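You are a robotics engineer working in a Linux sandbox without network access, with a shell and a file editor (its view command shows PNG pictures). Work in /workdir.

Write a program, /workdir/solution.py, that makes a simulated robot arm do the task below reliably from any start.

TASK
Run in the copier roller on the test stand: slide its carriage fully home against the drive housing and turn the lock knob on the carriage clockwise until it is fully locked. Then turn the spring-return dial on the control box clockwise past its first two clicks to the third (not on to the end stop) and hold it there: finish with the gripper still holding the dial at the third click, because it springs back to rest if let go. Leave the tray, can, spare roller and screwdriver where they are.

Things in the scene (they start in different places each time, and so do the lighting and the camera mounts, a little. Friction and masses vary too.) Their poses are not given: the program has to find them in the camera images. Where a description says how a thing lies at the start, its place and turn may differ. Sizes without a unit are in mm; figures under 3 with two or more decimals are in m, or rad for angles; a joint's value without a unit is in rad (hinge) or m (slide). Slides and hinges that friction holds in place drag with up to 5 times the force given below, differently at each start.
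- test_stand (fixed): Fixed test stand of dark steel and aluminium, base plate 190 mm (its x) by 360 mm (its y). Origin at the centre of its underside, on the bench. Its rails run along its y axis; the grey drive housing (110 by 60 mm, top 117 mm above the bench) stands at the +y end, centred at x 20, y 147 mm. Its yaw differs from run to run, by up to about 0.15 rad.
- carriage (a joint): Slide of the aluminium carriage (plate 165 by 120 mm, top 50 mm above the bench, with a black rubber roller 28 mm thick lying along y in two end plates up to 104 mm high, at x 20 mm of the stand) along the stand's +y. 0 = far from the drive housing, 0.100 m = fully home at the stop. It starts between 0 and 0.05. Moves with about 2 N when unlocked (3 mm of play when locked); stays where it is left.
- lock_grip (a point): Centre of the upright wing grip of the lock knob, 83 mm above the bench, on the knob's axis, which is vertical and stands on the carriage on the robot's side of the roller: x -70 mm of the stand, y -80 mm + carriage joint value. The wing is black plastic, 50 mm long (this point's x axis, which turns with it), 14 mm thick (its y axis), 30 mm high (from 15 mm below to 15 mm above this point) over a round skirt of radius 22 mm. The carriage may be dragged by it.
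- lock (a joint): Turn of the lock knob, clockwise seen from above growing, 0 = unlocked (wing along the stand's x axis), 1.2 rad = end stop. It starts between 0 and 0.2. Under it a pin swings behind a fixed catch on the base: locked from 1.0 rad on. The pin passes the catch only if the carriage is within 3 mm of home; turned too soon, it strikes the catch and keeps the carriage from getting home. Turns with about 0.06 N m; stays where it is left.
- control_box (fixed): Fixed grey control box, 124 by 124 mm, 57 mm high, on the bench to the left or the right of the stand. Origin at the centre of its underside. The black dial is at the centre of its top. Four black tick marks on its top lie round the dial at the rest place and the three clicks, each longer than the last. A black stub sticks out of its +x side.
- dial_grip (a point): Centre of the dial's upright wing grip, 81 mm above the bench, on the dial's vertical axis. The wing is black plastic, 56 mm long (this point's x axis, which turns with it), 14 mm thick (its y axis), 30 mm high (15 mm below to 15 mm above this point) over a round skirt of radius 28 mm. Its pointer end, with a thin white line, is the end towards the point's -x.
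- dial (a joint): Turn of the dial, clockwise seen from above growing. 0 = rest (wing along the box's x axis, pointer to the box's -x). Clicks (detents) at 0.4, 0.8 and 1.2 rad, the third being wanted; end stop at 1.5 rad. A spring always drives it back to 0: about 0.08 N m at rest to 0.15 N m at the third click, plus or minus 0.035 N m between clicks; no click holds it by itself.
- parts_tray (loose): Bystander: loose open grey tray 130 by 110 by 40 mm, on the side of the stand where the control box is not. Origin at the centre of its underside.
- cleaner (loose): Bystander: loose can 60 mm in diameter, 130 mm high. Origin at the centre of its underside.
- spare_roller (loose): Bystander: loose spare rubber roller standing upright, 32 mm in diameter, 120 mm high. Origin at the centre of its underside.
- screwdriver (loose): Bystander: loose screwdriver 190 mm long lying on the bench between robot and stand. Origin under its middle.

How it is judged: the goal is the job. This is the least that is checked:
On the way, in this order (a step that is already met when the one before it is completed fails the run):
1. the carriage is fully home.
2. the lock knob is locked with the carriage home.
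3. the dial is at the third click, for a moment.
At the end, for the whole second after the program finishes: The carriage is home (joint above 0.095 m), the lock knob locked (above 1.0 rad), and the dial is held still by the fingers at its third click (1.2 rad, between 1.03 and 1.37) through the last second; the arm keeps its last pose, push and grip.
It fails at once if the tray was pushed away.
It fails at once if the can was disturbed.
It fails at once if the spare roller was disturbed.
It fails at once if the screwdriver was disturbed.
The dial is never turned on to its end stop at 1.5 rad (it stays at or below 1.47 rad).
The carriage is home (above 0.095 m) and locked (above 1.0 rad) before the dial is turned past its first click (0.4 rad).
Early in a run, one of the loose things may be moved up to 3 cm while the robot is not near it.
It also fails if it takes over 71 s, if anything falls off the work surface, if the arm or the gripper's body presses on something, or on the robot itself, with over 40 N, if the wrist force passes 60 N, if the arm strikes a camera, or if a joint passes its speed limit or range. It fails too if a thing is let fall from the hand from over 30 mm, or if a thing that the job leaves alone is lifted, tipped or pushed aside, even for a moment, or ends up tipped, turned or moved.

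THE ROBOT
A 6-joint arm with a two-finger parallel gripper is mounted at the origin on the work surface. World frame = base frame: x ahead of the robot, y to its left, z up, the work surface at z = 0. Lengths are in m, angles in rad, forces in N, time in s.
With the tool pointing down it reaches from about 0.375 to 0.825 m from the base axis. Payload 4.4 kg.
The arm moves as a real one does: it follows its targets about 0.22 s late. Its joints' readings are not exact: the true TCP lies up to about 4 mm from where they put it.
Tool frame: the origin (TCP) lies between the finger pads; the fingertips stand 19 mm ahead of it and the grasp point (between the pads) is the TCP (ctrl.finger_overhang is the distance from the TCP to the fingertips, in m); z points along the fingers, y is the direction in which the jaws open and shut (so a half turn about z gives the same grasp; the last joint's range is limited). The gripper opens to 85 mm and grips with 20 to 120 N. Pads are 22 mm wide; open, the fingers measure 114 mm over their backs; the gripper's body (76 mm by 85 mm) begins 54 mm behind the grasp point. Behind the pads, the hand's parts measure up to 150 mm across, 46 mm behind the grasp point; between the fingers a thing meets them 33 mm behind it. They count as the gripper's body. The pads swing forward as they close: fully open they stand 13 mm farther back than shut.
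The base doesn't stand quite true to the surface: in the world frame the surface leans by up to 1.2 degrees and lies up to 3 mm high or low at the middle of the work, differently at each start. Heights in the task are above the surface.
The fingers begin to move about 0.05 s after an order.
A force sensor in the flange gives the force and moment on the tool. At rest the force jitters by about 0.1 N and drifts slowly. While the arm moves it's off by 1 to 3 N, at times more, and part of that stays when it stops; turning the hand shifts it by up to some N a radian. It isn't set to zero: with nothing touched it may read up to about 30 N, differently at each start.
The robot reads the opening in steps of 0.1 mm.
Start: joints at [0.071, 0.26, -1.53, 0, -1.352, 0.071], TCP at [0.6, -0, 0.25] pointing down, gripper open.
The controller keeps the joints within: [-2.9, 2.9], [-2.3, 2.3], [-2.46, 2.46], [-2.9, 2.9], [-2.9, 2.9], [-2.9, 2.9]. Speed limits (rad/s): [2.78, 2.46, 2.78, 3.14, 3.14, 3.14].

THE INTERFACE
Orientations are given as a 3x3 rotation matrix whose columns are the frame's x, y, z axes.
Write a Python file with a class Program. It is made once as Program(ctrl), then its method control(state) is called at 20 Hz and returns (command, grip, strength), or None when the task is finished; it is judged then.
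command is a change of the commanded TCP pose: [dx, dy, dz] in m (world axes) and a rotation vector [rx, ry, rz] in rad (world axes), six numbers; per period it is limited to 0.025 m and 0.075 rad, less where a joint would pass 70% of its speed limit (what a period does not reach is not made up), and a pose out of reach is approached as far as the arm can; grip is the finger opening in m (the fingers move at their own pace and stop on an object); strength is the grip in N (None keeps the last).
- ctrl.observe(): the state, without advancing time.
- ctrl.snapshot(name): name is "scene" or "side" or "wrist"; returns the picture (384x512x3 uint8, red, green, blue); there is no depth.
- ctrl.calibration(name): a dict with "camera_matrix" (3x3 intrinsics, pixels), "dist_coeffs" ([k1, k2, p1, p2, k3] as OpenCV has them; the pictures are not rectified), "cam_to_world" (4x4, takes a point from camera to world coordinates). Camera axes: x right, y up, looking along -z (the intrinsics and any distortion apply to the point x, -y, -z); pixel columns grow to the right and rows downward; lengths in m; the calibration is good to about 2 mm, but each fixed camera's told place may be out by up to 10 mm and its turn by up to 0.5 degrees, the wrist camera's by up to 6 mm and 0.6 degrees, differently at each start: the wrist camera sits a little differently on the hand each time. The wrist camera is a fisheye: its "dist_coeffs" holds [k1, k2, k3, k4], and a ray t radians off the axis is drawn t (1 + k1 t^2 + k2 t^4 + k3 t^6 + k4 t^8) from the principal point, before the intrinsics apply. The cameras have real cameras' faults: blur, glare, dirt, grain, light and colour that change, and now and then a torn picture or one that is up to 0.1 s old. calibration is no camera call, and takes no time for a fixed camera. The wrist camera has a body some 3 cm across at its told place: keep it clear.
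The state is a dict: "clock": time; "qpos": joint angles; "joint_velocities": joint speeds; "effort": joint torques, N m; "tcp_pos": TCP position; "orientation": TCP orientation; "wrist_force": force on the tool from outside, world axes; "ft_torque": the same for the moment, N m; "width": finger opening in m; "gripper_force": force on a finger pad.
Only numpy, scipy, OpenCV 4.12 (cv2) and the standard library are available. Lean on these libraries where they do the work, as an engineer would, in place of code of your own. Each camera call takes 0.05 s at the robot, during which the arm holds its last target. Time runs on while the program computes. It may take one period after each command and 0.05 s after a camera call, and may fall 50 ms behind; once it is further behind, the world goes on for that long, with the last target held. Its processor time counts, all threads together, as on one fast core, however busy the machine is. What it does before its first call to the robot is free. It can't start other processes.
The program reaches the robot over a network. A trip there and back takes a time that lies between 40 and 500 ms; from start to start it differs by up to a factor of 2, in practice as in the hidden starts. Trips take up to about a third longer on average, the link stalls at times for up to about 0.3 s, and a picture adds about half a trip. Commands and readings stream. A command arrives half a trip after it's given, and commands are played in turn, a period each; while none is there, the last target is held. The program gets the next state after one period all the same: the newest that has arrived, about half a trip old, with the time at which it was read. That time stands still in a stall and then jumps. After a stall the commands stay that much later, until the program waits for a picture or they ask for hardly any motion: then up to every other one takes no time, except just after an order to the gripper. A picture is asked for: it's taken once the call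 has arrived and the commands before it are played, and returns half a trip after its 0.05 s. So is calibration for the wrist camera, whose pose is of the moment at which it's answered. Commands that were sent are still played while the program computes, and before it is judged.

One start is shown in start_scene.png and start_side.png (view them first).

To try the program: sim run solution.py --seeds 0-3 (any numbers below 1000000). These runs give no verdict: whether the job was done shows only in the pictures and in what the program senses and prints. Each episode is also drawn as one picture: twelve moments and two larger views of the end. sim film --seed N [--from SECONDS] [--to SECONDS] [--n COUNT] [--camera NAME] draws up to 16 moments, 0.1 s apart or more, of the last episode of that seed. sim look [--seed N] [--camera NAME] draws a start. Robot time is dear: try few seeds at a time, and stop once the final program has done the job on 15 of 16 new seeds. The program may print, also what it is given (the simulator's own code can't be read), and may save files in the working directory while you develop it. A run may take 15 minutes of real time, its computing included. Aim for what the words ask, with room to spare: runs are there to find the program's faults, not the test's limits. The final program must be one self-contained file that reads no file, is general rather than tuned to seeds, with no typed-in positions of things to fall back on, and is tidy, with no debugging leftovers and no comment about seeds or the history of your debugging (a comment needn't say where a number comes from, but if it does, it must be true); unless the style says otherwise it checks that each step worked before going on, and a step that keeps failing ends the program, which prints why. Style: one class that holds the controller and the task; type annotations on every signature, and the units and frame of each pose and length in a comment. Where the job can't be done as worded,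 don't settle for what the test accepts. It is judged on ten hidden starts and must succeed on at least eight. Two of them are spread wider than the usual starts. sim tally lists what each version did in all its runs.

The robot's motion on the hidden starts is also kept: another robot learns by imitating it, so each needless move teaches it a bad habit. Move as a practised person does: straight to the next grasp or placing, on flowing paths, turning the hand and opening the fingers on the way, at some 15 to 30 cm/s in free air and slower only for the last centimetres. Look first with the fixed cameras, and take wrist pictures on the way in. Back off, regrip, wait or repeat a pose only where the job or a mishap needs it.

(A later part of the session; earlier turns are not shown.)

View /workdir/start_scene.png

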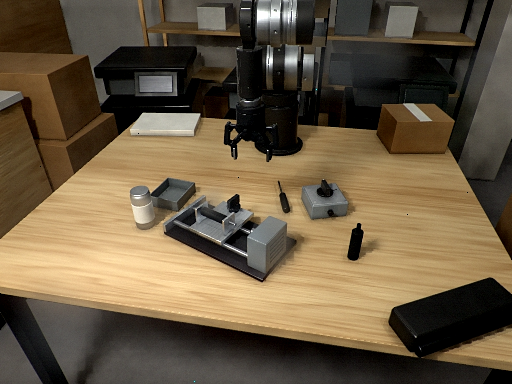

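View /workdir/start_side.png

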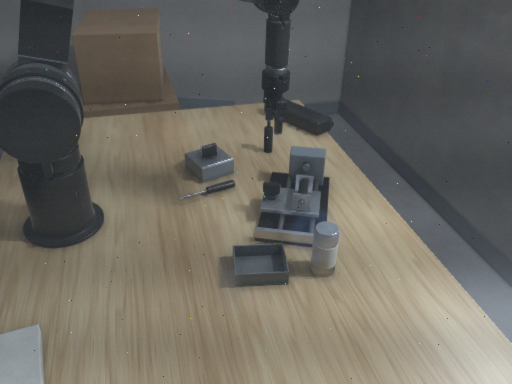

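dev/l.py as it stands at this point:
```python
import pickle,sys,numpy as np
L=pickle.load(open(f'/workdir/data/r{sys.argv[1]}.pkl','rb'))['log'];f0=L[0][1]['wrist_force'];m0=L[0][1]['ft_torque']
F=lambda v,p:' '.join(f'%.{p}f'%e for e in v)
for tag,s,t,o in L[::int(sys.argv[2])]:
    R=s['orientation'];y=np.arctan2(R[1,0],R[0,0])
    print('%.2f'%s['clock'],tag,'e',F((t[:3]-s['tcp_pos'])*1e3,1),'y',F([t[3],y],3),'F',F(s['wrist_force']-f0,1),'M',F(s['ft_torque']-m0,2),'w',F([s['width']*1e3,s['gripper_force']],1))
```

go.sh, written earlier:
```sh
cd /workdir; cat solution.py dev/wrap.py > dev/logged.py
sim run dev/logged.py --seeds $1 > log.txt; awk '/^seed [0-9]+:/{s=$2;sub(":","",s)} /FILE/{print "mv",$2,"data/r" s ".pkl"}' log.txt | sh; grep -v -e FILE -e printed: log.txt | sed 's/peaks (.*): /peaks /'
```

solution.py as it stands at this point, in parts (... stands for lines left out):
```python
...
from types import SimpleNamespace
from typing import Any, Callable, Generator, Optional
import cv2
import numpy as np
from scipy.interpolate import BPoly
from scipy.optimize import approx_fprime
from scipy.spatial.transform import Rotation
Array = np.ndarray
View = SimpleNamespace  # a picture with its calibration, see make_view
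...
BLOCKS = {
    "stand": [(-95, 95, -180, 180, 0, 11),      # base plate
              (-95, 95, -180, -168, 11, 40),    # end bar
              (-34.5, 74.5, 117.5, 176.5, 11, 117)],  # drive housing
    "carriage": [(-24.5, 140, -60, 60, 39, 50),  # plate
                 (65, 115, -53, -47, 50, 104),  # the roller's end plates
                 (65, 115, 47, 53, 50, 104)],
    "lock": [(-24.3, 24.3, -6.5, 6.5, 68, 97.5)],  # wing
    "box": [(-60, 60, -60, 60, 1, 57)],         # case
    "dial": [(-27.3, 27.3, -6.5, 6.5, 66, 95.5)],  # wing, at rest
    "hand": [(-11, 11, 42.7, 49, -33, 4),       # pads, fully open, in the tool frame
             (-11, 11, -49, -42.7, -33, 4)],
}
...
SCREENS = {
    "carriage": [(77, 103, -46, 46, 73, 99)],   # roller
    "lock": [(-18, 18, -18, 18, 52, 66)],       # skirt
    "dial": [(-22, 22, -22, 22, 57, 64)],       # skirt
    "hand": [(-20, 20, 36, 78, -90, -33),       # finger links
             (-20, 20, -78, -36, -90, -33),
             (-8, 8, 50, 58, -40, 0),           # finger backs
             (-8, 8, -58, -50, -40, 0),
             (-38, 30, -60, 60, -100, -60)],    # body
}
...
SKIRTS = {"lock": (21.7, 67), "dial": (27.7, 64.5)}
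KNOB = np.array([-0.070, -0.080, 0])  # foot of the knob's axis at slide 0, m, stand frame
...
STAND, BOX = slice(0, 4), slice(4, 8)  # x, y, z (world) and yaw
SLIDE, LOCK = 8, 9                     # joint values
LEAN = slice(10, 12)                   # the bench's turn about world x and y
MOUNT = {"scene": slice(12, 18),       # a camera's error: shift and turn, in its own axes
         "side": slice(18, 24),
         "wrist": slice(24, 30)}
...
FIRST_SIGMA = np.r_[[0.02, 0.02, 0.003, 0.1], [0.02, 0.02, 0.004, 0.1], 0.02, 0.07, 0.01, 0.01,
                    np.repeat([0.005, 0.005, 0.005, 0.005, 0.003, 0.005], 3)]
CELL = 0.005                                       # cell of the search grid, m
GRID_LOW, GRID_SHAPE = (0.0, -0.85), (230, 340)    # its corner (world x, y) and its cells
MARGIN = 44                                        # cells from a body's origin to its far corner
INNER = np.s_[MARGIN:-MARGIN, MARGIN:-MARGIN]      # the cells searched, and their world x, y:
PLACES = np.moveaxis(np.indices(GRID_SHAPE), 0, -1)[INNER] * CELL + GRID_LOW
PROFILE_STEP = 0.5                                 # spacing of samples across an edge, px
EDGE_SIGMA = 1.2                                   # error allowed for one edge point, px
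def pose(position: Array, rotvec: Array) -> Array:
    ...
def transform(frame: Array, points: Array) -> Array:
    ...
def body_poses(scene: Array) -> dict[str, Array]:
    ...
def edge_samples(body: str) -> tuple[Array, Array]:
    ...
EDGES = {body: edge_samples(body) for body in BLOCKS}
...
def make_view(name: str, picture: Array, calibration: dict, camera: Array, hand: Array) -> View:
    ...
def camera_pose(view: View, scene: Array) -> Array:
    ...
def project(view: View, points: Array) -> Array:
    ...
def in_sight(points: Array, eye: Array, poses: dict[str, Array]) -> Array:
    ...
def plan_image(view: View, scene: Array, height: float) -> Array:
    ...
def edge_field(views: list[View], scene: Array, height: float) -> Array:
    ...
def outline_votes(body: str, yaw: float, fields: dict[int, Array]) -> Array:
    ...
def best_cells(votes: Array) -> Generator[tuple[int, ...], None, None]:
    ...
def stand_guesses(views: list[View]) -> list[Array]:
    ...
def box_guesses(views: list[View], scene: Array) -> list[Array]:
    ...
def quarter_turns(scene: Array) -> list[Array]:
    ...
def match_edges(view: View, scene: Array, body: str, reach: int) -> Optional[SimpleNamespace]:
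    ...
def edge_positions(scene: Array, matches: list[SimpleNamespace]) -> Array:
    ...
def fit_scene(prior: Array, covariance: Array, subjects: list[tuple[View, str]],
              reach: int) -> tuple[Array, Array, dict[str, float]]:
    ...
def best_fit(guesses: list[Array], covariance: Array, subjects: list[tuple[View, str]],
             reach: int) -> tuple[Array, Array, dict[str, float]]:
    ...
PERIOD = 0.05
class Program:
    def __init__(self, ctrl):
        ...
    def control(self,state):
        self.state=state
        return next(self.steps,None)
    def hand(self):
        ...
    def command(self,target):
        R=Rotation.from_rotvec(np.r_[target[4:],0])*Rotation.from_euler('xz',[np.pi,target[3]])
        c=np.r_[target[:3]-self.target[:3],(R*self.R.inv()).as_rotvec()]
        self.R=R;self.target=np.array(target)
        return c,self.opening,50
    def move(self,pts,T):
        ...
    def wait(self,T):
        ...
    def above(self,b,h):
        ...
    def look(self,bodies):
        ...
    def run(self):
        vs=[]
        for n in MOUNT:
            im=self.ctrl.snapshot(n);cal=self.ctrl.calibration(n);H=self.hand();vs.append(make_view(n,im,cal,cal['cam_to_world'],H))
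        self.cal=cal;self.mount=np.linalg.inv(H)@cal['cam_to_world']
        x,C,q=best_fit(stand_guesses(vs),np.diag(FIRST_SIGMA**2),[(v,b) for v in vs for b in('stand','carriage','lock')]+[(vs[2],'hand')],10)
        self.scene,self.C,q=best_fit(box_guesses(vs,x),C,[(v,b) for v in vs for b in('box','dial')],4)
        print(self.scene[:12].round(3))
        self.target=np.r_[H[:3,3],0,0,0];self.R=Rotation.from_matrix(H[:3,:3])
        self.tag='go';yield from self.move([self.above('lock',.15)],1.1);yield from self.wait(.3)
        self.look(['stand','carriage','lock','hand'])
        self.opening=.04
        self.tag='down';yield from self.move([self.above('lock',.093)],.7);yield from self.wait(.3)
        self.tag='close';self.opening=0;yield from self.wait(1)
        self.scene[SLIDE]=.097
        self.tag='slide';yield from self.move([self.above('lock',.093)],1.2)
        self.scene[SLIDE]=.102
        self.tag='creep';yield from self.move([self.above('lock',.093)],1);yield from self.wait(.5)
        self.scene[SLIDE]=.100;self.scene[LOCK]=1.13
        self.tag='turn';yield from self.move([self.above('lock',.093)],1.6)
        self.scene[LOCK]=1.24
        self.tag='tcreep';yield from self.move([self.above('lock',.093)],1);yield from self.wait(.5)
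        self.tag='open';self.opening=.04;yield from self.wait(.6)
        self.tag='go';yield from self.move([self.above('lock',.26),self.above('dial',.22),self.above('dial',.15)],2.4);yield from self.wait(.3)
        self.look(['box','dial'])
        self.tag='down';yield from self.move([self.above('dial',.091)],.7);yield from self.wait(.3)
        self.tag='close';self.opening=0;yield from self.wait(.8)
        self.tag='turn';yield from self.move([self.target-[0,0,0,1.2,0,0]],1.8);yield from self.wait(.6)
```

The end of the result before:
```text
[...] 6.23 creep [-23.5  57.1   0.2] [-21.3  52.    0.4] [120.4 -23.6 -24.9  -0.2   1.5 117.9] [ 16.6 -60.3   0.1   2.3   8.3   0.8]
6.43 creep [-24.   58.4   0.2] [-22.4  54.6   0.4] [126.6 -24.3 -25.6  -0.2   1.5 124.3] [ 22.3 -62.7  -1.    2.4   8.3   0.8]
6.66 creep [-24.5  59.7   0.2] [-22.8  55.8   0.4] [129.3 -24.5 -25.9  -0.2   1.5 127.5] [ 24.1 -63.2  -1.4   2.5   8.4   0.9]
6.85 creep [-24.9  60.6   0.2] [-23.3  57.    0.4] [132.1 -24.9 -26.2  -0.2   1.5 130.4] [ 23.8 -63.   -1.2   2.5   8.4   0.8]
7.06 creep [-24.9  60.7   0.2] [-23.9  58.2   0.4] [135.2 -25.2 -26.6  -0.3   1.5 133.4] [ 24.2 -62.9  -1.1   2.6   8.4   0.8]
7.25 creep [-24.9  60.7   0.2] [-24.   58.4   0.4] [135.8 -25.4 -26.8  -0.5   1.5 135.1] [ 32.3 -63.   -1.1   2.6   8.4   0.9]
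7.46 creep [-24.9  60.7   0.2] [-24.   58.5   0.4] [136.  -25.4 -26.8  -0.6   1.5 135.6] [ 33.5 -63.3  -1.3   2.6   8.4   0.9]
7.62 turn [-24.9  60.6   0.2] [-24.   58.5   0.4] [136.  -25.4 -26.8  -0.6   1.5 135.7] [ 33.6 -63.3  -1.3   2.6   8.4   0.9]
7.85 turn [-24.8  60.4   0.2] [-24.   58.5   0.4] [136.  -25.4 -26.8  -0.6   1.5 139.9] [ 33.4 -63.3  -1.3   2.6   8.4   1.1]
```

```bash
cd /workdir; sed -i 's/return c,self.opening,50/return c,self.opening,25/; s/^        return next(self.steps,None)/        self.f0=getattr(self,"f0",state["wrist_force"])\n        if np.linalg.norm(state["wrist_force"]-self.f0)>42: return None\n&/' dev/motion.py; sed -i 's/%40==0/%10==0/' dev/wrap.py; cat dev/vision.py dev/motion.py > solution.py; sh dev/go.sh 0; python3 dev/l.py 0 4 | sed -n 13,50p;  python3 dev/l.py 0 2 | tail -32
```

```text
seed 0: ran (17.74 s, 0.55 s of it while the program computed)
  peaks {'wrist_N': 60.2, 'joint_speed': 0.46}
    [ 0.618  0.082  0.003  0.355  0.551 -0.292 -0.003  0.084  0.019  0.187  0.011  0.004]
    look [ 0.8 -0.9  0.8  0.5  0.1 -0.1  0.3 -0.1  0.   2.6  0.7  0.  -0.   0.   0.3  0.  -0.3 -0.3] {'carriage': 0.56, 'stand': 0.57, 'hand': 0.62, 'lock': 0.67} [0.635 0.016 0.578]
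    look [ 0.  -0.   0.  -0.2 -1.6 -1.6 -2.5  1.7  0.  -0.   0.3  0.1  0.  -0.   0.  -0.   0.  -0.2] {'dial': 0.61, 'box': 0.49} [1.351 0.009 2.354]
seed 0 drawn, picture: /workdir/pics/film_15_0.png
1 run
4.24 close e 1.7 0.3 -2.2 y 0.166 0.166 F -1.0 -0.4 0.2 M -0.03 -0.02 -0.02 w 40.0 0.0
4.45 close e 0.2 0.2 -0.2 y 0.166 0.166 F -1.5 0.3 -0.7 M -0.03 0.01 -0.03 w 40.0 0.0
4.65 close e -0.3 0.2 -0.2 y 0.166 0.166 F -1.7 0.2 -0.2 M -0.02 0.03 -0.02 w 18.0 0.0
4.83 close e -0.3 0.2 -0.2 y 0.166 0.165 F -4.2 -3.7 9.3 M -0.69 0.50 -0.20 w 13.5 31.2
5.04 close e -0.3 0.2 -0.2 y 0.166 0.165 F -4.3 -3.8 9.2 M -0.70 0.50 -0.21 w 13.5 31.2
5.21 slide e -0.5 0.6 -0.2 y 0.166 0.165 F -4.1 -3.6 9.2 M -0.69 0.52 -0.21 w 13.5 31.2
5.44 slide e -3.4 8.5 -0.1 y 0.166 0.165 F -4.3 -3.6 9.4 M -0.69 0.51 -0.21 w 13.5 31.2
5.64 slide e -8.9 23.5 0.1 y 0.166 0.165 F -2.9 -3.5 11.3 M -0.65 0.26 -0.22 w 13.5 31.3
5.85 slide e -14.4 38.5 0.4 y 0.166 0.161 F 2.4 -4.3 20.8 M -0.81 -0.60 0.04 w 13.5 32.8
6.04 slide e -16.0 42.9 0.5 y 0.166 0.161 F 2.4 -4.7 17.8 M -0.80 -0.65 0.03 w 13.5 32.5
6.22 slide e -14.9 40.1 0.4 y 0.166 0.162 F 2.9 -5.4 13.8 M -0.78 -0.73 -0.03 w 13.5 31.9
6.43 creep e -9.5 25.4 0.3 y 0.166 0.162 F 1.9 -4.3 13.9 M -0.78 -0.60 -0.03 w 13.5 31.9
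6.65 creep e -4.3 11.5 0.1 y 0.166 0.163 F 2.9 -3.6 11.2 M -0.67 -0.69 -0.09 w 13.5 31.5
6.84 creep e -2.5 6.8 0.0 y 0.166 0.163 F 2.3 -3.3 11.0 M -0.63 -0.70 -0.11 w 13.5 31.4
7.04 creep e -2.5 6.7 0.1 y 0.166 0.163 F 1.0 -4.1 15.6 M -0.76 -0.44 -0.05 w 13.5 32.0
7.23 creep e -2.5 6.6 0.1 y 0.166 0.163 F 2.7 -3.0 14.5 M -0.64 -0.69 -0.03 w 13.5 32.0
7.44 creep e -2.0 5.5 0.1 y 0.166 0.163 F 3.9 -3.6 12.6 M -0.59 -0.96 -0.04 w 13.5 31.9
7.61 creep e -1.7 4.6 0.0 y 0.166 0.163 F 5.2 -2.6 12.2 M -0.50 -1.11 -0.07 w 13.5 31.7
7.83 creep e -1.5 3.9 0.0 y 0.166 0.163 F 3.2 -3.1 13.5 M -0.65 -0.72 -0.06 w 13.5 31.9
8.05 turn e -1.4 3.8 0.0 y 0.143 0.163 F 3.3 -3.0 14.2 M -0.65 -0.69 -0.05 w 13.5 31.9
8.25 turn e -1.3 3.6 0.0 y 0.051 0.162 F 3.1 -3.4 14.6 M -0.66 -0.68 -0.02 w 13.5 31.9
8.42 turn e -1.2 3.3 0.0 y -0.091 0.148 F 2.1 -3.5 14.8 M -0.64 -0.67 0.21 w 13.5 31.9
8.62 turn e -1.1 3.0 0.0 y -0.260 0.082 F 2.8 -4.4 14.2 M -0.58 -0.67 0.21 w 13.5 31.9
8.82 turn e -1.0 2.6 0.0 y -0.435 -0.038 F 3.1 -2.2 14.0 M -0.42 -0.67 0.22 w 13.5 31.9
9.04 turn e -0.9 2.3 0.0 y -0.593 -0.215 F 4.6 -2.6 14.5 M -0.26 -0.72 0.24 w 13.5 31.9
9.25 turn e -0.8 2.0 0.0 y -0.713 -0.392 F 6.3 -2.3 14.7 M -0.10 -0.80 0.26 w 13.5 31.9
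9.42 turn e -0.8 1.9 0.0 y -0.772 -0.527 F 6.9 -2.9 14.1 M -0.02 -0.88 0.26 w 13.5 31.8
9.64 tcreep e -0.8 1.9 0.0 y -0.781 -0.673 F 8.8 -3.4 14.3 M 0.08 -0.99 0.25 w 13.5 31.8
9.84 tcreep e -0.8 1.9 0.0 y -0.805 -0.747 F 9.2 -2.5 14.6 M 0.17 -1.05 0.26 w 13.5 31.8
10.03 tcreep e -0.8 1.9 0.0 y -0.838 -0.773 F 8.4 -2.5 13.6 M 0.17 -1.04 0.27 w 13.5 31.8
10.25 tcreep e -0.8 1.9 0.0 y -0.867 -0.798 F 9.0 -2.8 13.9 M 0.20 -1.08 0.27 w 13.5 31.8
10.45 tcreep e -0.8 1.9 0.0 y -0.884 -0.827 F 9.3 -2.1 13.5 M 0.22 -1.11 0.27 w 13.5 31.8
10.63 tcreep e -0.8 1.9 0.0 y -0.884 -0.854 F 9.7 -3.5 14.2 M 0.13 -1.08 0.59 w 13.5 32.1
10.85 tcreep e -0.8 1.9 0.0 y -0.884 -0.875 F 8.6 -3.6 15.1 M 0.00 -0.98 0.99 w 13.5 36.9
11.02 open e -0.8 1.9 0.0 y -0.884 -0.880 F 8.8 -3.7 14.7 M -0.01 -0.96 1.07 w 13.5 38.8
11.22 open e -0.8 1.9 0.0 y -0.884 -0.881 F 8.3 -3.7 14.3 M -0.02 -0.94 1.10 w 13.5 39.4
11.45 open e -0.6 1.9 0.1 y -0.884 -0.886 F 3.7 -3.1 -0.7 M -0.00 0.01 0.07 w 39.3 0.0
11.61 go e -0.6 1.6 0.8 y -0.884 -0.887 F 3.5 -3.1 -0.5 M 0.01 0.02 0.07 w 40.0 0.0
14.05 go e 0.3 -10.7 -23.1 y 0.084 0.058 F -1.1 0.9 0.2 M 0.00 0.03 -0.02 w 40.0 0.0
14.15 go e -0.6 -5.8 -16.2 y 0.084 0.071 F -0.8 0.9 -0.0 M -0.03 0.02 -0.01 w 40.0 0.0
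14.24 go e -0.8 -3.2 -10.3 y 0.084 0.078 F -1.0 0.0 0.1 M -0.03 0.03 -0.00 w 40.0 0.0
14.35 down e -0.9 -1.6 -6.1 y 0.084 0.082 F -0.4 0.5 -0.3 M 0.00 0.01 -0.01 w 40.0 0.0
14.74 down e -1.6 0.1 -9.6 y 0.084 0.084 F -1.0 0.2 -0.5 M -0.02 0.03 -0.01 w 40.0 0.0
14.85 down e -1.9 0.1 -20.3 y 0.085 0.084 F -0.9 0.1 -0.3 M -0.01 0.01 -0.01 w 40.0 0.0
14.95 down e -2.4 0.0 -32.9 y 0.085 0.084 F -0.9 0.4 -0.3 M -0.01 0.01 -0.00 w 40.0 0.0
15.06 down e -3.2 0.1 -44.7 y 0.085 0.084 F -1.4 0.4 0.3 M -0.02 0.03 0.00 w 40.0 0.0
15.14 down e -4.6 0.6 -53.2 y 0.086 0.084 F -1.9 0.4 0.5 M -0.02 0.04 0.01 w 40.0 0.0
15.23 down e -4.8 0.7 -53.1 y 0.086 0.085 F -0.1 0.4 0.4 M -0.01 -0.01 -0.01 w 40.0 0.0
15.32 down e -3.2 0.3 -43.2 y 0.086 0.085 F -1.5 0.8 0.0 M 0.00 0.01 -0.01 w 40.0 0.0
15.45 down e -0.8 -0.3 -25.9 y 0.086 0.085 F -0.5 1.3 0.5 M 0.01 0.01 0.01 w 40.0 0.0
15.53 down e 0.2 -0.5 -15.3 y 0.086 0.086 F -1.1 -0.1 -0.6 M -0.03 0.01 -0.00 w 40.0 0.0
15.64 close e 1.0 -0.5 -5.1 y 0.086 0.086 F 0.6 0.4 -1.1 M -0.00 -0.04 -0.01 w 40.0 0.0
15.76 close e 1.0 -0.3 -0.6 y 0.086 0.086 F -0.3 0.7 -0.4 M 0.00 -0.01 -0.01 w 40.0 0.0
15.85 close e 0.3 -0.0 -0.4 y 0.086 0.086 F -1.6 0.4 0.2 M -0.03 0.03 -0.01 w 40.0 0.0
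15.95 close e -0.2 0.2 -0.4 y 0.086 0.086 F -1.3 1.1 -0.2 M -0.00 0.04 0.00 w 26.7 0.0
16.06 close e -0.3 0.3 -0.4 y 0.086 0.087 F -3.0 2.1 5.2 M 0.27 0.35 0.17 w 13.6 31.3
16.15 close e -0.3 0.3 -0.4 y 0.086 0.087 F -3.0 2.5 6.8 M 0.35 0.32 0.11 w 13.6 31.5
16.26 close e -0.3 0.3 -0.4 y 0.086 0.087 F -2.9 2.6 6.8 M 0.33 0.31 0.09 w 13.6 31.5
16.36 close e -0.3 0.3 -0.4 y 0.086 0.087 F -2.9 2.6 6.8 M 0.34 0.31 0.09 w 13.6 31.5
16.40 turn e -0.3 0.3 -0.4 y 0.083 0.087 F -3.1 2.4 6.7 M 0.33 0.31 0.10 w 13.6 31.5
16.56 turn e -0.3 0.3 -0.4 y 0.062 0.087 F -3.0 2.4 6.7 M 0.33 0.32 0.09 w 13.6 31.5
16.65 turn e -0.3 0.3 -0.4 y 0.023 0.087 F -3.0 2.5 6.8 M 0.33 0.31 0.08 w 13.6 31.5
16.74 turn e -0.3 0.3 -0.4 y -0.033 0.087 F -3.0 2.4 6.8 M 0.34 0.31 0.09 w 13.6 31.5
16.83 turn e -0.3 0.3 -0.4 y -0.102 0.084 F -2.9 2.8 7.1 M 0.38 0.32 0.21 w 13.6 31.7
16.95 turn e -0.3 0.2 -0.4 y -0.182 0.062 F -2.8 3.1 7.5 M 0.69 0.36 0.55 w 13.6 33.6
17.06 turn e -0.3 0.2 -0.4 y -0.271 0.024 F -2.5 7.6 10.7 M 1.41 0.43 0.88 w 13.6 40.0
17.13 turn e -0.3 0.2 -0.4 y -0.365 -0.013 F -3.5 10.7 13.1 M 2.04 0.52 1.14 w 13.6 46.3
17.23 turn e -0.3 0.1 -0.4 y -0.464 -0.066 F -3.3 15.3 15.2 M 3.05 0.59 1.43 w 13.6 53.9
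17.36 turn e -0.3 0.1 -0.4 y -0.564 -0.161 F -3.5 25.3 19.9 M 4.98 0.62 1.85 w 13.6 65.7
17.46 turn e -0.3 -0.0 -0.4 y -0.663 -0.245 F -2.6 34.1 23.3 M 6.70 0.52 2.13 w 13.6 73.4
```

```bash
cd /workdir; python3 - <<'E'
import cv2,pickle,numpy as np
f=lambda a,s:cv2.resize((255*(a/255.)**.6).astype(np.uint8),(s,s),interpolation=cv2.INTER_CUBIC)
a=cv2.imread('pics/film_14_0.png');b=cv2.imread('pics/film_14_1.png')
v=pickle.load(open('data/r0.pkl','rb'))['views'][-1][1][...,::-1]
w=pickle.load(open('data/r1.pkl','rb'))['views'][-1][1][...,::-1]
cv2.imwrite('pics/a.png',np.vstack([np.hstack([f(a[850:990,225:365],560),f(a[900:1030,865:995],560),f(v[90:300,150:360],560)]),np.hstack([f(b[850:990,225:365],560),f(b[900:1050,870:1020],560),f(w[90:300,150:360],560)])]))
E
```

View /workdir/pics/a.png

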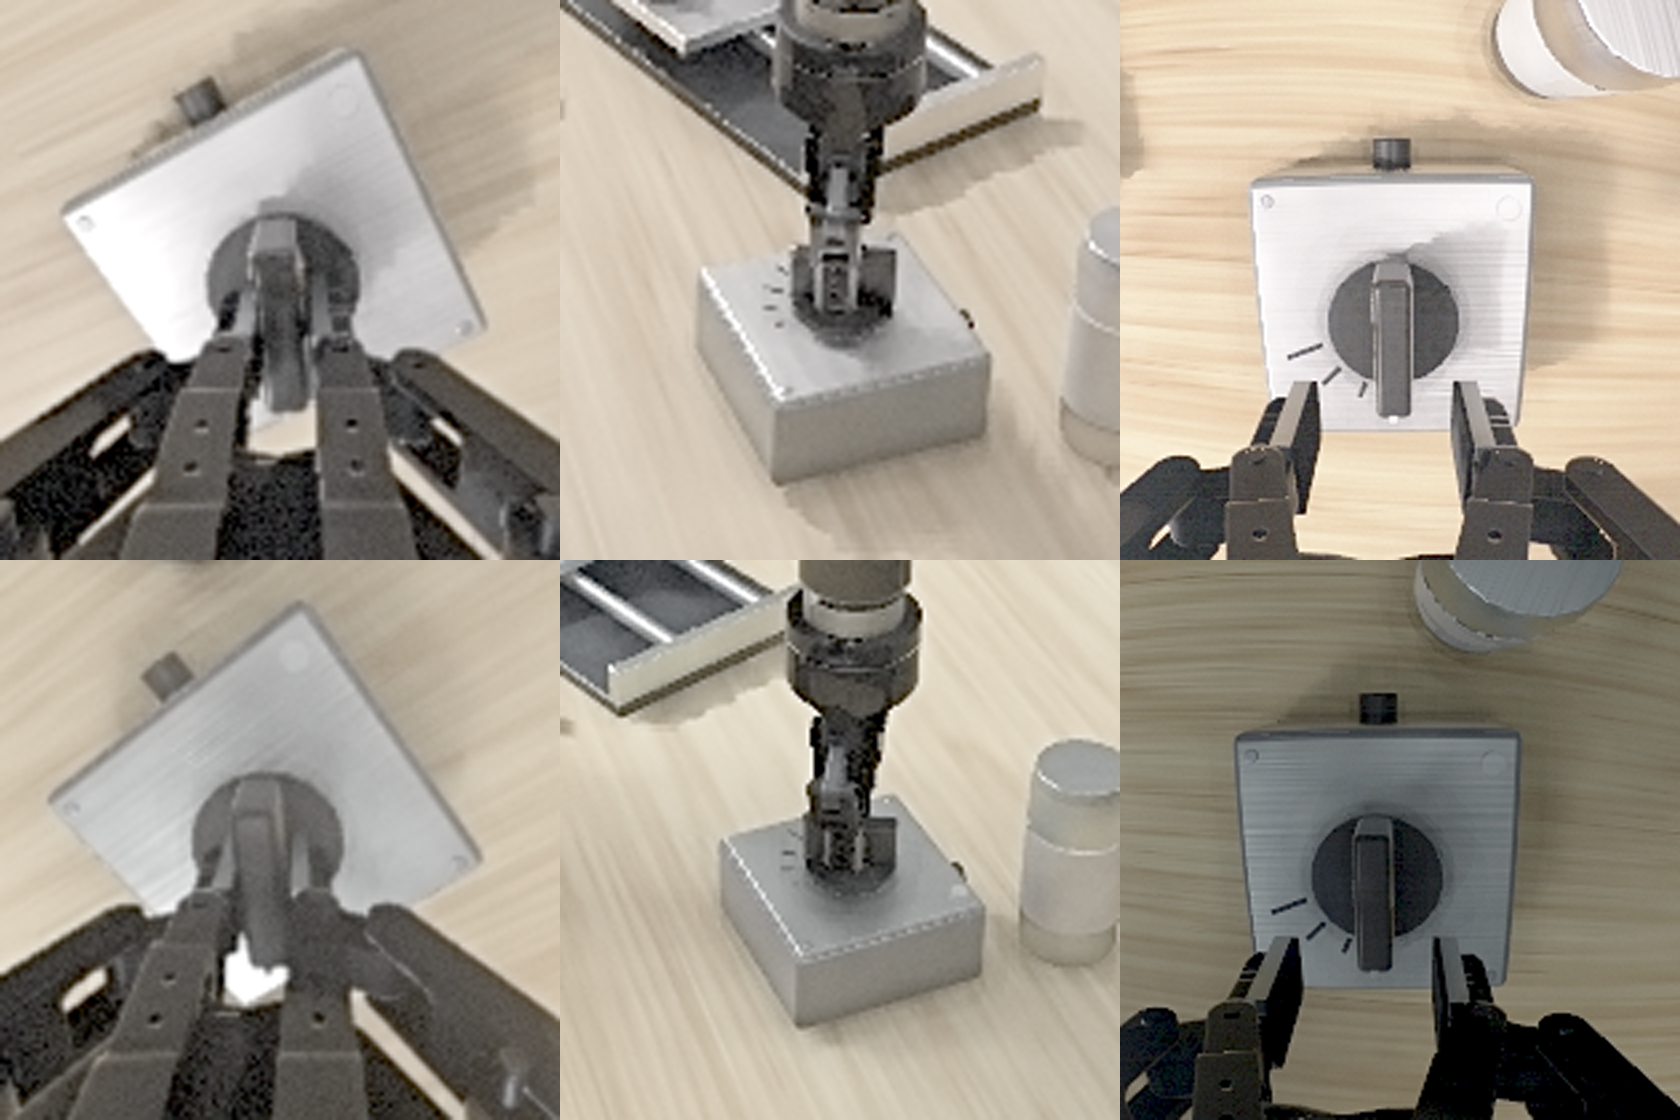

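```bash
cd /workdir; sed -i '$d' dev/motion.py; cat >> dev/motion.py <<'E'
        for a,T in((.15,1.5),(.15,.6),(.3,2.5),(.6,4)):
            self.tag='dial';yield from self.move([self.target-[0,0,0,a,0,0]],T);self.tag='hold';yield from self.wait(1.3)
E
sed -i 's/>42/>38/' dev/motion.py; cat dev/vision.py dev/motion.py > solution.py; sh dev/go.sh 0; python3 dev/l.py 0 4 | grep -e dial -e hold
```

```text
seed 0: ran (21.63 s, 0.55 s of it while the program computed)
  peaks {'wrist_N': 45.23, 'joint_speed': 0.46}
    [ 0.618  0.082  0.003  0.355  0.551 -0.292 -0.003  0.084  0.019  0.187  0.011  0.004]
    look [ 0.8 -0.9  0.8  0.5  0.1 -0.1  0.3 -0.1  0.   2.6  0.7  0.  -0.   0.   0.3  0.  -0.3 -0.3] {'lock': 0.67, 'stand': 0.57, 'hand': 0.62, 'carriage': 0.56} [0.635 0.016 0.578]
    look [ 0.  -0.   0.  -0.2 -1.6 -1.6 -2.5  1.7  0.  -0.   0.3  0.1  0.  -0.   0.  -0.   0.  -0.2] {'dial': 0.61, 'box': 0.49} [1.351 0.009 2.354]
seed 0 drawn, picture: /workdir/pics/film_16_0.png
1 run
16.56 dial e -0.3 0.3 -0.4 y 0.082 0.087 F -3.0 2.4 6.7 M 0.33 0.32 0.09 w 13.6 31.5
16.74 dial e -0.3 0.3 -0.4 y 0.065 0.087 F -3.0 2.4 6.8 M 0.34 0.31 0.09 w 13.6 31.5
16.95 dial e -0.3 0.3 -0.4 y 0.040 0.085 F -3.0 2.2 6.6 M 0.34 0.32 0.17 w 13.6 31.6
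17.13 dial e -0.3 0.3 -0.4 y 0.011 0.072 F -2.9 3.7 8.2 M 0.63 0.33 0.29 w 13.6 31.9
17.36 dial e -0.3 0.2 -0.4 y -0.018 0.047 F -2.9 5.8 8.2 M 1.19 0.36 0.40 w 13.6 32.5
17.55 dial e -0.3 0.2 -0.4 y -0.043 0.021 F -2.9 9.1 8.7 M 1.81 0.39 0.48 w 13.6 33.1
17.73 dial e -0.3 0.2 -0.4 y -0.060 -0.004 F -3.2 13.3 10.3 M 2.47 0.39 0.49 w 13.6 33.4
17.95 hold e -0.3 0.1 -0.4 y -0.064 -0.031 F -2.1 16.7 12.2 M 3.17 0.35 0.46 w 13.6 33.5
18.11 hold e -0.3 0.1 -0.4 y -0.064 -0.047 F -1.8 18.7 12.9 M 3.61 0.34 0.40 w 13.6 33.1
18.34 hold e -0.3 0.1 -0.4 y -0.064 -0.057 F -1.9 19.9 12.9 M 3.99 0.35 0.25 w 13.6 32.6
18.54 hold e -0.3 0.1 -0.4 y -0.064 -0.059 F -1.8 20.5 13.7 M 4.10 0.35 0.18 w 13.6 32.6
18.76 hold e -0.3 0.1 -0.4 y -0.064 -0.060 F -2.0 20.7 13.5 M 4.09 0.34 0.17 w 13.6 32.6
18.96 hold e -0.3 0.1 -0.4 y -0.064 -0.060 F -1.9 20.6 13.6 M 4.10 0.35 0.16 w 13.6 32.6
19.16 hold e -0.3 0.1 -0.4 y -0.064 -0.060 F -1.9 20.6 13.6 M 4.11 0.34 0.15 w 13.6 32.6
19.36 dial e -0.3 0.1 -0.4 y -0.088 -0.060 F -2.1 20.6 13.3 M 4.12 0.35 0.17 w 13.6 32.6
19.55 dial e -0.3 0.1 -0.4 y -0.158 -0.060 F -1.9 20.7 13.4 M 4.10 0.35 0.18 w 13.6 32.6
19.73 dial e -0.3 0.1 -0.4 y -0.211 -0.077 F -1.8 22.0 14.4 M 4.27 0.30 0.48 w 13.6 33.9
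19.95 hold e -0.3 0.0 -0.4 y -0.214 -0.138 F -2.0 27.1 16.8 M 5.31 0.31 0.88 w 13.6 40.9
20.16 hold e -0.3 -0.0 -0.4 y -0.214 -0.190 F 0.1 34.4 18.5 M 6.68 0.08 0.71 w 13.6 38.7
```

```bash
cd /workdir; python3 - <<'E'
s=open('dev/motion.py').read()
s=s[:s.index("        self.tag='go';yield from self.move([self.above('lock',.15)]")]+'''        def meas(n):
            im=self.ctrl.snapshot('wrist');H=self.hand();v=make_view('wrist',im,self.cal,H@self.mount,H)
            C=self.C*1e-3;C[[4,5,6,7],[4,5,6,7]]+=.01**2
            for b in(['box'],['box','dial']):
                x,_,q=fit_scene(self.scene,C,[(v,k) for k in b],8)
                print(n,b,'world',(x[BOX]-self.scene[BOX])*1e3,'in hand',transform(np.linalg.inv(H)@body_poses(x)['box'],np.array([0,0,.081]))*1e3,round(q['box'],2))
        self.opening=.04
        self.tag='go';yield from self.move([self.above('dial',.22),self.above('dial',.15)],2);yield from self.wait(.4)
        self.look(['box','dial']);meas('hover')
        for a,T in((-1.2,1.3),(1.2,2.6)):
            yield from self.move([self.above('dial',.15)+[0,0,0,a,0,0]],T);yield from self.wait(.5);meas(a)
        yield from self.move([self.above('dial',.15)],1.3)
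        for dx in (0,.002):
            self.tag='down';yield from self.move([self.above('dial',.091)+[dx,0,0,0,0,0]],.7);yield from self.wait(.6);meas('down')
            self.tag='close';self.opening=0;yield from self.wait(.5);meas('closed')
            self.tag='dial';yield from self.move([self.target-[0,0,0,.2,0,0]],1.5);yield from self.wait(.5);meas('turned')
            self.tag='back';yield from self.move([self.target+[0,0,0,.2,0,0]],1.5);yield from self.wait(.5)
            self.opening=.04;yield from self.wait(.4)
'''
open('dev/exp.py','w').write(s)
E
cat dev/vision.py dev/exp.py > solution.py; sh dev/go.sh 0; python3 dev/l.py 0 6 | grep -v ' go '
```

```text
seed 0: ran (27.08 s, 0.66 s of it while the program computed)
  peaks {'wrist_N': 34.36, 'joint_speed': 0.43}
    [ 0.618  0.082  0.003  0.355  0.551 -0.292 -0.003  0.084  0.019  0.187  0.011  0.004]
    look [-0.1  0.  -0.1 -0.6 -2.7 -0.9 -3.4  3.2  0.  -0.1  0.7  0.2  0.1  0.   0.  -0.4  0.4 -0.5] {'box': 0.48, 'dial': 0.55} [ 0.712 -0.066  1.312]
    hover ['box'] world [ 0.767 -0.289 -1.309  1.355] in hand [-2.696  0.971 74.521] 0.53
    hover ['box', 'dial'] world [ 0.773 -0.259 -0.211  2.519] in hand [-2.688  0.93  73.423] 0.51
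    -1.2 ['box'] world [ 3.773  3.32  -0.487 -1.219] in hand [-0.935 -4.725 69.38 ] 0.56
    -1.2 ['box', 'dial'] world [ 3.82   3.166 -0.081 -0.526] in hand [-0.781 -4.699 68.971] 0.56
    1.2 ['box'] world [ 3.586 -3.904 -0.702 -1.52 ] in hand [-2.487  4.825 69.51 ] 0.48
    1.2 ['box', 'dial'] world [ 3.807 -3.91   0.089 -1.019] in hand [-2.423  5.034 68.717] 0.46
    down ['box'] world [ 0.96  -0.885  1.575  0.852] in hand [1.166 0.463 8.388] 0.49
    down ['box', 'dial'] world [ 1.065 -0.794  1.62   1.003] in hand [1.278 0.382 8.344] 0.47
    closed ['box'] world [ 0.92  -0.76   1.868  0.041] in hand [ 0.807 -0.101  8.586] 0.49
    closed ['box', 'dial'] world [ 1.033 -0.914  1.484  0.327] in hand [0.908 0.066 8.967] 0.48
    turned ['box'] world [ 1.031 -0.098  2.011 -0.013] in hand [ 0.82  -0.397  8.395] 0.5
    turned ['box', 'dial'] world [ 1.124 -0.044  2.123 -0.653] in hand [ 0.906 -0.461  8.284] 0.49
    down ['box'] world [ 0.841 -0.726  1.635  0.75 ] in hand [-1.953  0.396  8.528] 0.42
    down ['box', 'dial'] world [ 0.93  -0.493  1.595 -0.435] in hand [-1.844  0.172  8.571] 0.4
    closed ['box'] world [ 0.94  -0.822  1.809  0.444] in hand [-1.72   0.047  8.934] 0.42
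    closed ['box', 'dial'] world [ 0.972 -1.075  0.809  1.004] in hand [-1.709  0.313  9.931] 0.39
    turned ['box'] world [ 0.903 -0.105  1.974 -0.13 ] in hand [-1.719 -0.114  8.769] 0.48
    turned ['box', 'dial'] world [ 0.603 -0.817 -1.193 -0.646] in hand [-1.925  0.662 11.929] 0.44
seed 0 drawn, picture: /workdir/pics/film_17_0.png
1 run
11.53 down e 0.1 -0.2 -6.8 y 0.088 0.273 F -2.0 0.6 -0.1 M 0.02 0.00 -0.02 w 40.0 0.0
11.80 down e 0.0 0.3 -41.6 y 0.088 0.115 F -0.2 0.6 -0.1 M -0.02 -0.02 -0.03 w 40.0 0.0
12.12 down e -4.5 2.6 -41.0 y 0.088 0.088 F -0.0 -0.4 0.1 M -0.02 -0.00 -0.00 w 40.0 0.0
12.42 down e 1.7 -0.2 -3.9 y 0.088 0.087 F -1.8 0.7 -1.0 M -0.02 0.03 -0.01 w 40.0 0.0
12.72 close e 0.0 0.6 -0.4 y 0.088 0.086 F -0.8 0.7 0.1 M -0.01 0.00 -0.01 w 40.0 0.0
13.32 close e 0.2 0.5 0.0 y 0.088 0.086 F -1.0 0.4 7.9 M 0.04 0.05 -0.02 w 26.8 4.2
13.94 dial e -0.1 0.9 -0.5 y 0.082 0.086 F -10.0 -16.7 16.9 M -3.39 1.70 0.02 w 13.6 31.5
14.24 dial e -0.1 0.9 -0.5 y 0.044 0.084 F -9.9 -16.6 17.2 M -3.34 1.71 0.08 w 13.6 31.7
14.53 dial e -0.1 0.9 -0.4 y -0.012 0.064 F -9.7 -13.7 18.5 M -2.67 1.74 0.29 w 13.6 33.6
14.84 dial e -0.1 0.8 -0.4 y -0.069 0.016 F -9.8 -4.7 20.9 M -0.90 1.80 0.53 w 13.6 37.3
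15.13 dial e -0.1 0.7 -0.4 y -0.107 -0.037 F -10.4 6.1 24.6 M 1.23 1.81 0.62 w 13.6 39.1
15.44 dial e -0.2 0.5 -0.4 y -0.112 -0.087 F -13.8 7.0 26.4 M 1.49 2.65 0.52 w 13.6 38.3
15.75 dial e -0.2 0.4 -0.4 y -0.112 -0.110 F -11.9 13.2 27.8 M 2.66 2.51 0.26 w 13.6 35.1
16.33 back e -0.2 0.4 -0.4 y -0.098 -0.113 F -12.6 14.6 28.2 M 2.88 2.53 0.18 w 13.6 34.4
16.61 back e -0.2 0.4 -0.4 y -0.052 -0.112 F -12.4 14.9 27.9 M 2.88 2.52 0.12 w 13.6 34.0
16.93 back e -0.2 0.4 -0.4 y 0.007 -0.080 F -12.6 8.1 26.4 M 1.77 2.60 -0.20 w 13.6 33.7
17.22 back e -0.2 0.5 -0.4 y 0.060 -0.029 F -14.2 -1.5 23.5 M -0.25 2.74 -0.32 w 13.6 33.4
17.52 back e -0.2 0.7 -0.4 y 0.087 0.029 F -15.1 -14.0 19.3 M -2.66 2.78 -0.35 w 13.6 33.4
17.82 back e -0.2 0.7 -0.5 y 0.088 0.070 F -14.8 -21.8 17.6 M -4.35 2.72 -0.24 w 13.6 33.0
18.09 back e -0.2 0.8 -0.5 y 0.088 0.081 F -14.1 -25.2 17.1 M -4.96 2.64 -0.07 w 13.6 32.9
18.38 back e -0.2 0.6 -0.4 y 0.088 0.083 F -8.2 -8.2 13.8 M -1.82 1.49 -0.07 w 15.0 6.9
18.73 down e 0.2 0.1 -0.3 y 0.088 0.083 F -0.8 0.5 0.2 M -0.03 -0.00 -0.00 w 40.0 0.0
19.02 down e 1.3 -0.0 -0.3 y 0.088 0.084 F -0.5 -0.1 -0.1 M -0.01 -0.00 -0.02 w 40.0 0.0
19.33 down e 1.3 -0.4 -0.3 y 0.088 0.087 F -1.1 0.3 -0.5 M -0.02 0.01 0.00 w 40.0 0.0
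19.62 down e 1.2 -0.7 -0.3 y 0.088 0.087 F -0.4 0.5 -0.1 M -0.01 -0.00 -0.01 w 40.0 0.0
20.23 close e -0.2 -0.1 -0.2 y 0.088 0.087 F -1.2 0.3 -0.4 M -0.02 0.01 -0.00 w 40.0 0.0
20.52 close e -0.4 0.0 -0.4 y 0.088 0.088 F -2.1 0.5 13.0 M -0.33 0.27 0.01 w 15.7 7.9
21.11 dial e -0.6 0.6 -0.7 y 0.073 0.088 F -10.0 -15.8 -8.7 M -2.92 1.83 0.07 w 13.6 30.8
21.43 dial e -0.6 0.6 -0.7 y 0.027 0.085 F -9.2 -14.9 -9.0 M -2.88 1.75 0.18 w 13.6 31.0
21.70 dial e -0.7 0.6 -0.7 y -0.032 0.054 F -9.2 -13.6 -8.1 M -2.48 1.56 0.41 w 13.6 31.5
22.02 dial e -0.7 0.5 -0.7 y -0.085 0.001 F -8.7 -9.1 -6.2 M -1.64 1.49 0.54 w 13.6 32.4
22.15 dial e -0.7 0.5 -0.7 y -0.112 -0.021 F -8.3 -7.3 -6.1 M -1.30 1.45 0.53 w 13.6 32.7
22.62 dial e -0.6 0.4 -0.7 y -0.112 -0.088 F -2.6 -3.5 -7.6 M -0.45 0.45 0.38 w 13.6 31.0
22.93 back e -0.6 0.4 -0.7 y -0.112 -0.109 F -2.2 -0.2 -7.0 M 0.03 0.42 0.21 w 13.6 30.6
23.48 back e -0.6 0.4 -0.7 y -0.085 -0.112 F -2.1 -0.4 -6.8 M 0.13 0.44 0.11 w 13.6 30.6
23.80 back e -0.6 0.4 -0.7 y -0.032 -0.101 F -2.7 -1.1 -7.2 M -0.00 0.56 -0.10 w 13.6 30.5
24.06 back e -0.6 0.4 -0.7 y 0.027 -0.066 F -3.6 -4.1 -8.8 M -0.59 0.73 -0.30 w 13.6 30.4
24.38 back e -0.6 0.5 -0.7 y 0.073 -0.013 F -4.5 -9.4 -8.3 M -1.54 0.82 -0.19 w 13.6 30.2
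24.68 back e -0.6 0.5 -0.7 y 0.088 0.017 F -5.7 -11.0 -9.0 M -2.05 0.94 -0.24 w 13.6 30.2
24.99 back e -0.6 0.5 -0.7 y 0.088 0.064 F -5.5 -16.3 -10.4 M -2.92 0.97 -0.25 w 13.6 29.9
25.27 back e -0.6 0.6 -0.8 y 0.088 0.085 F -5.6 -18.1 -11.4 M -3.31 0.92 -0.06 w 13.6 30.3
25.60 back e -0.8 0.1 -0.8 y 0.088 0.088 F -1.0 -0.0 0.0 M -0.02 0.01 -0.01 w 38.0 0.0
```

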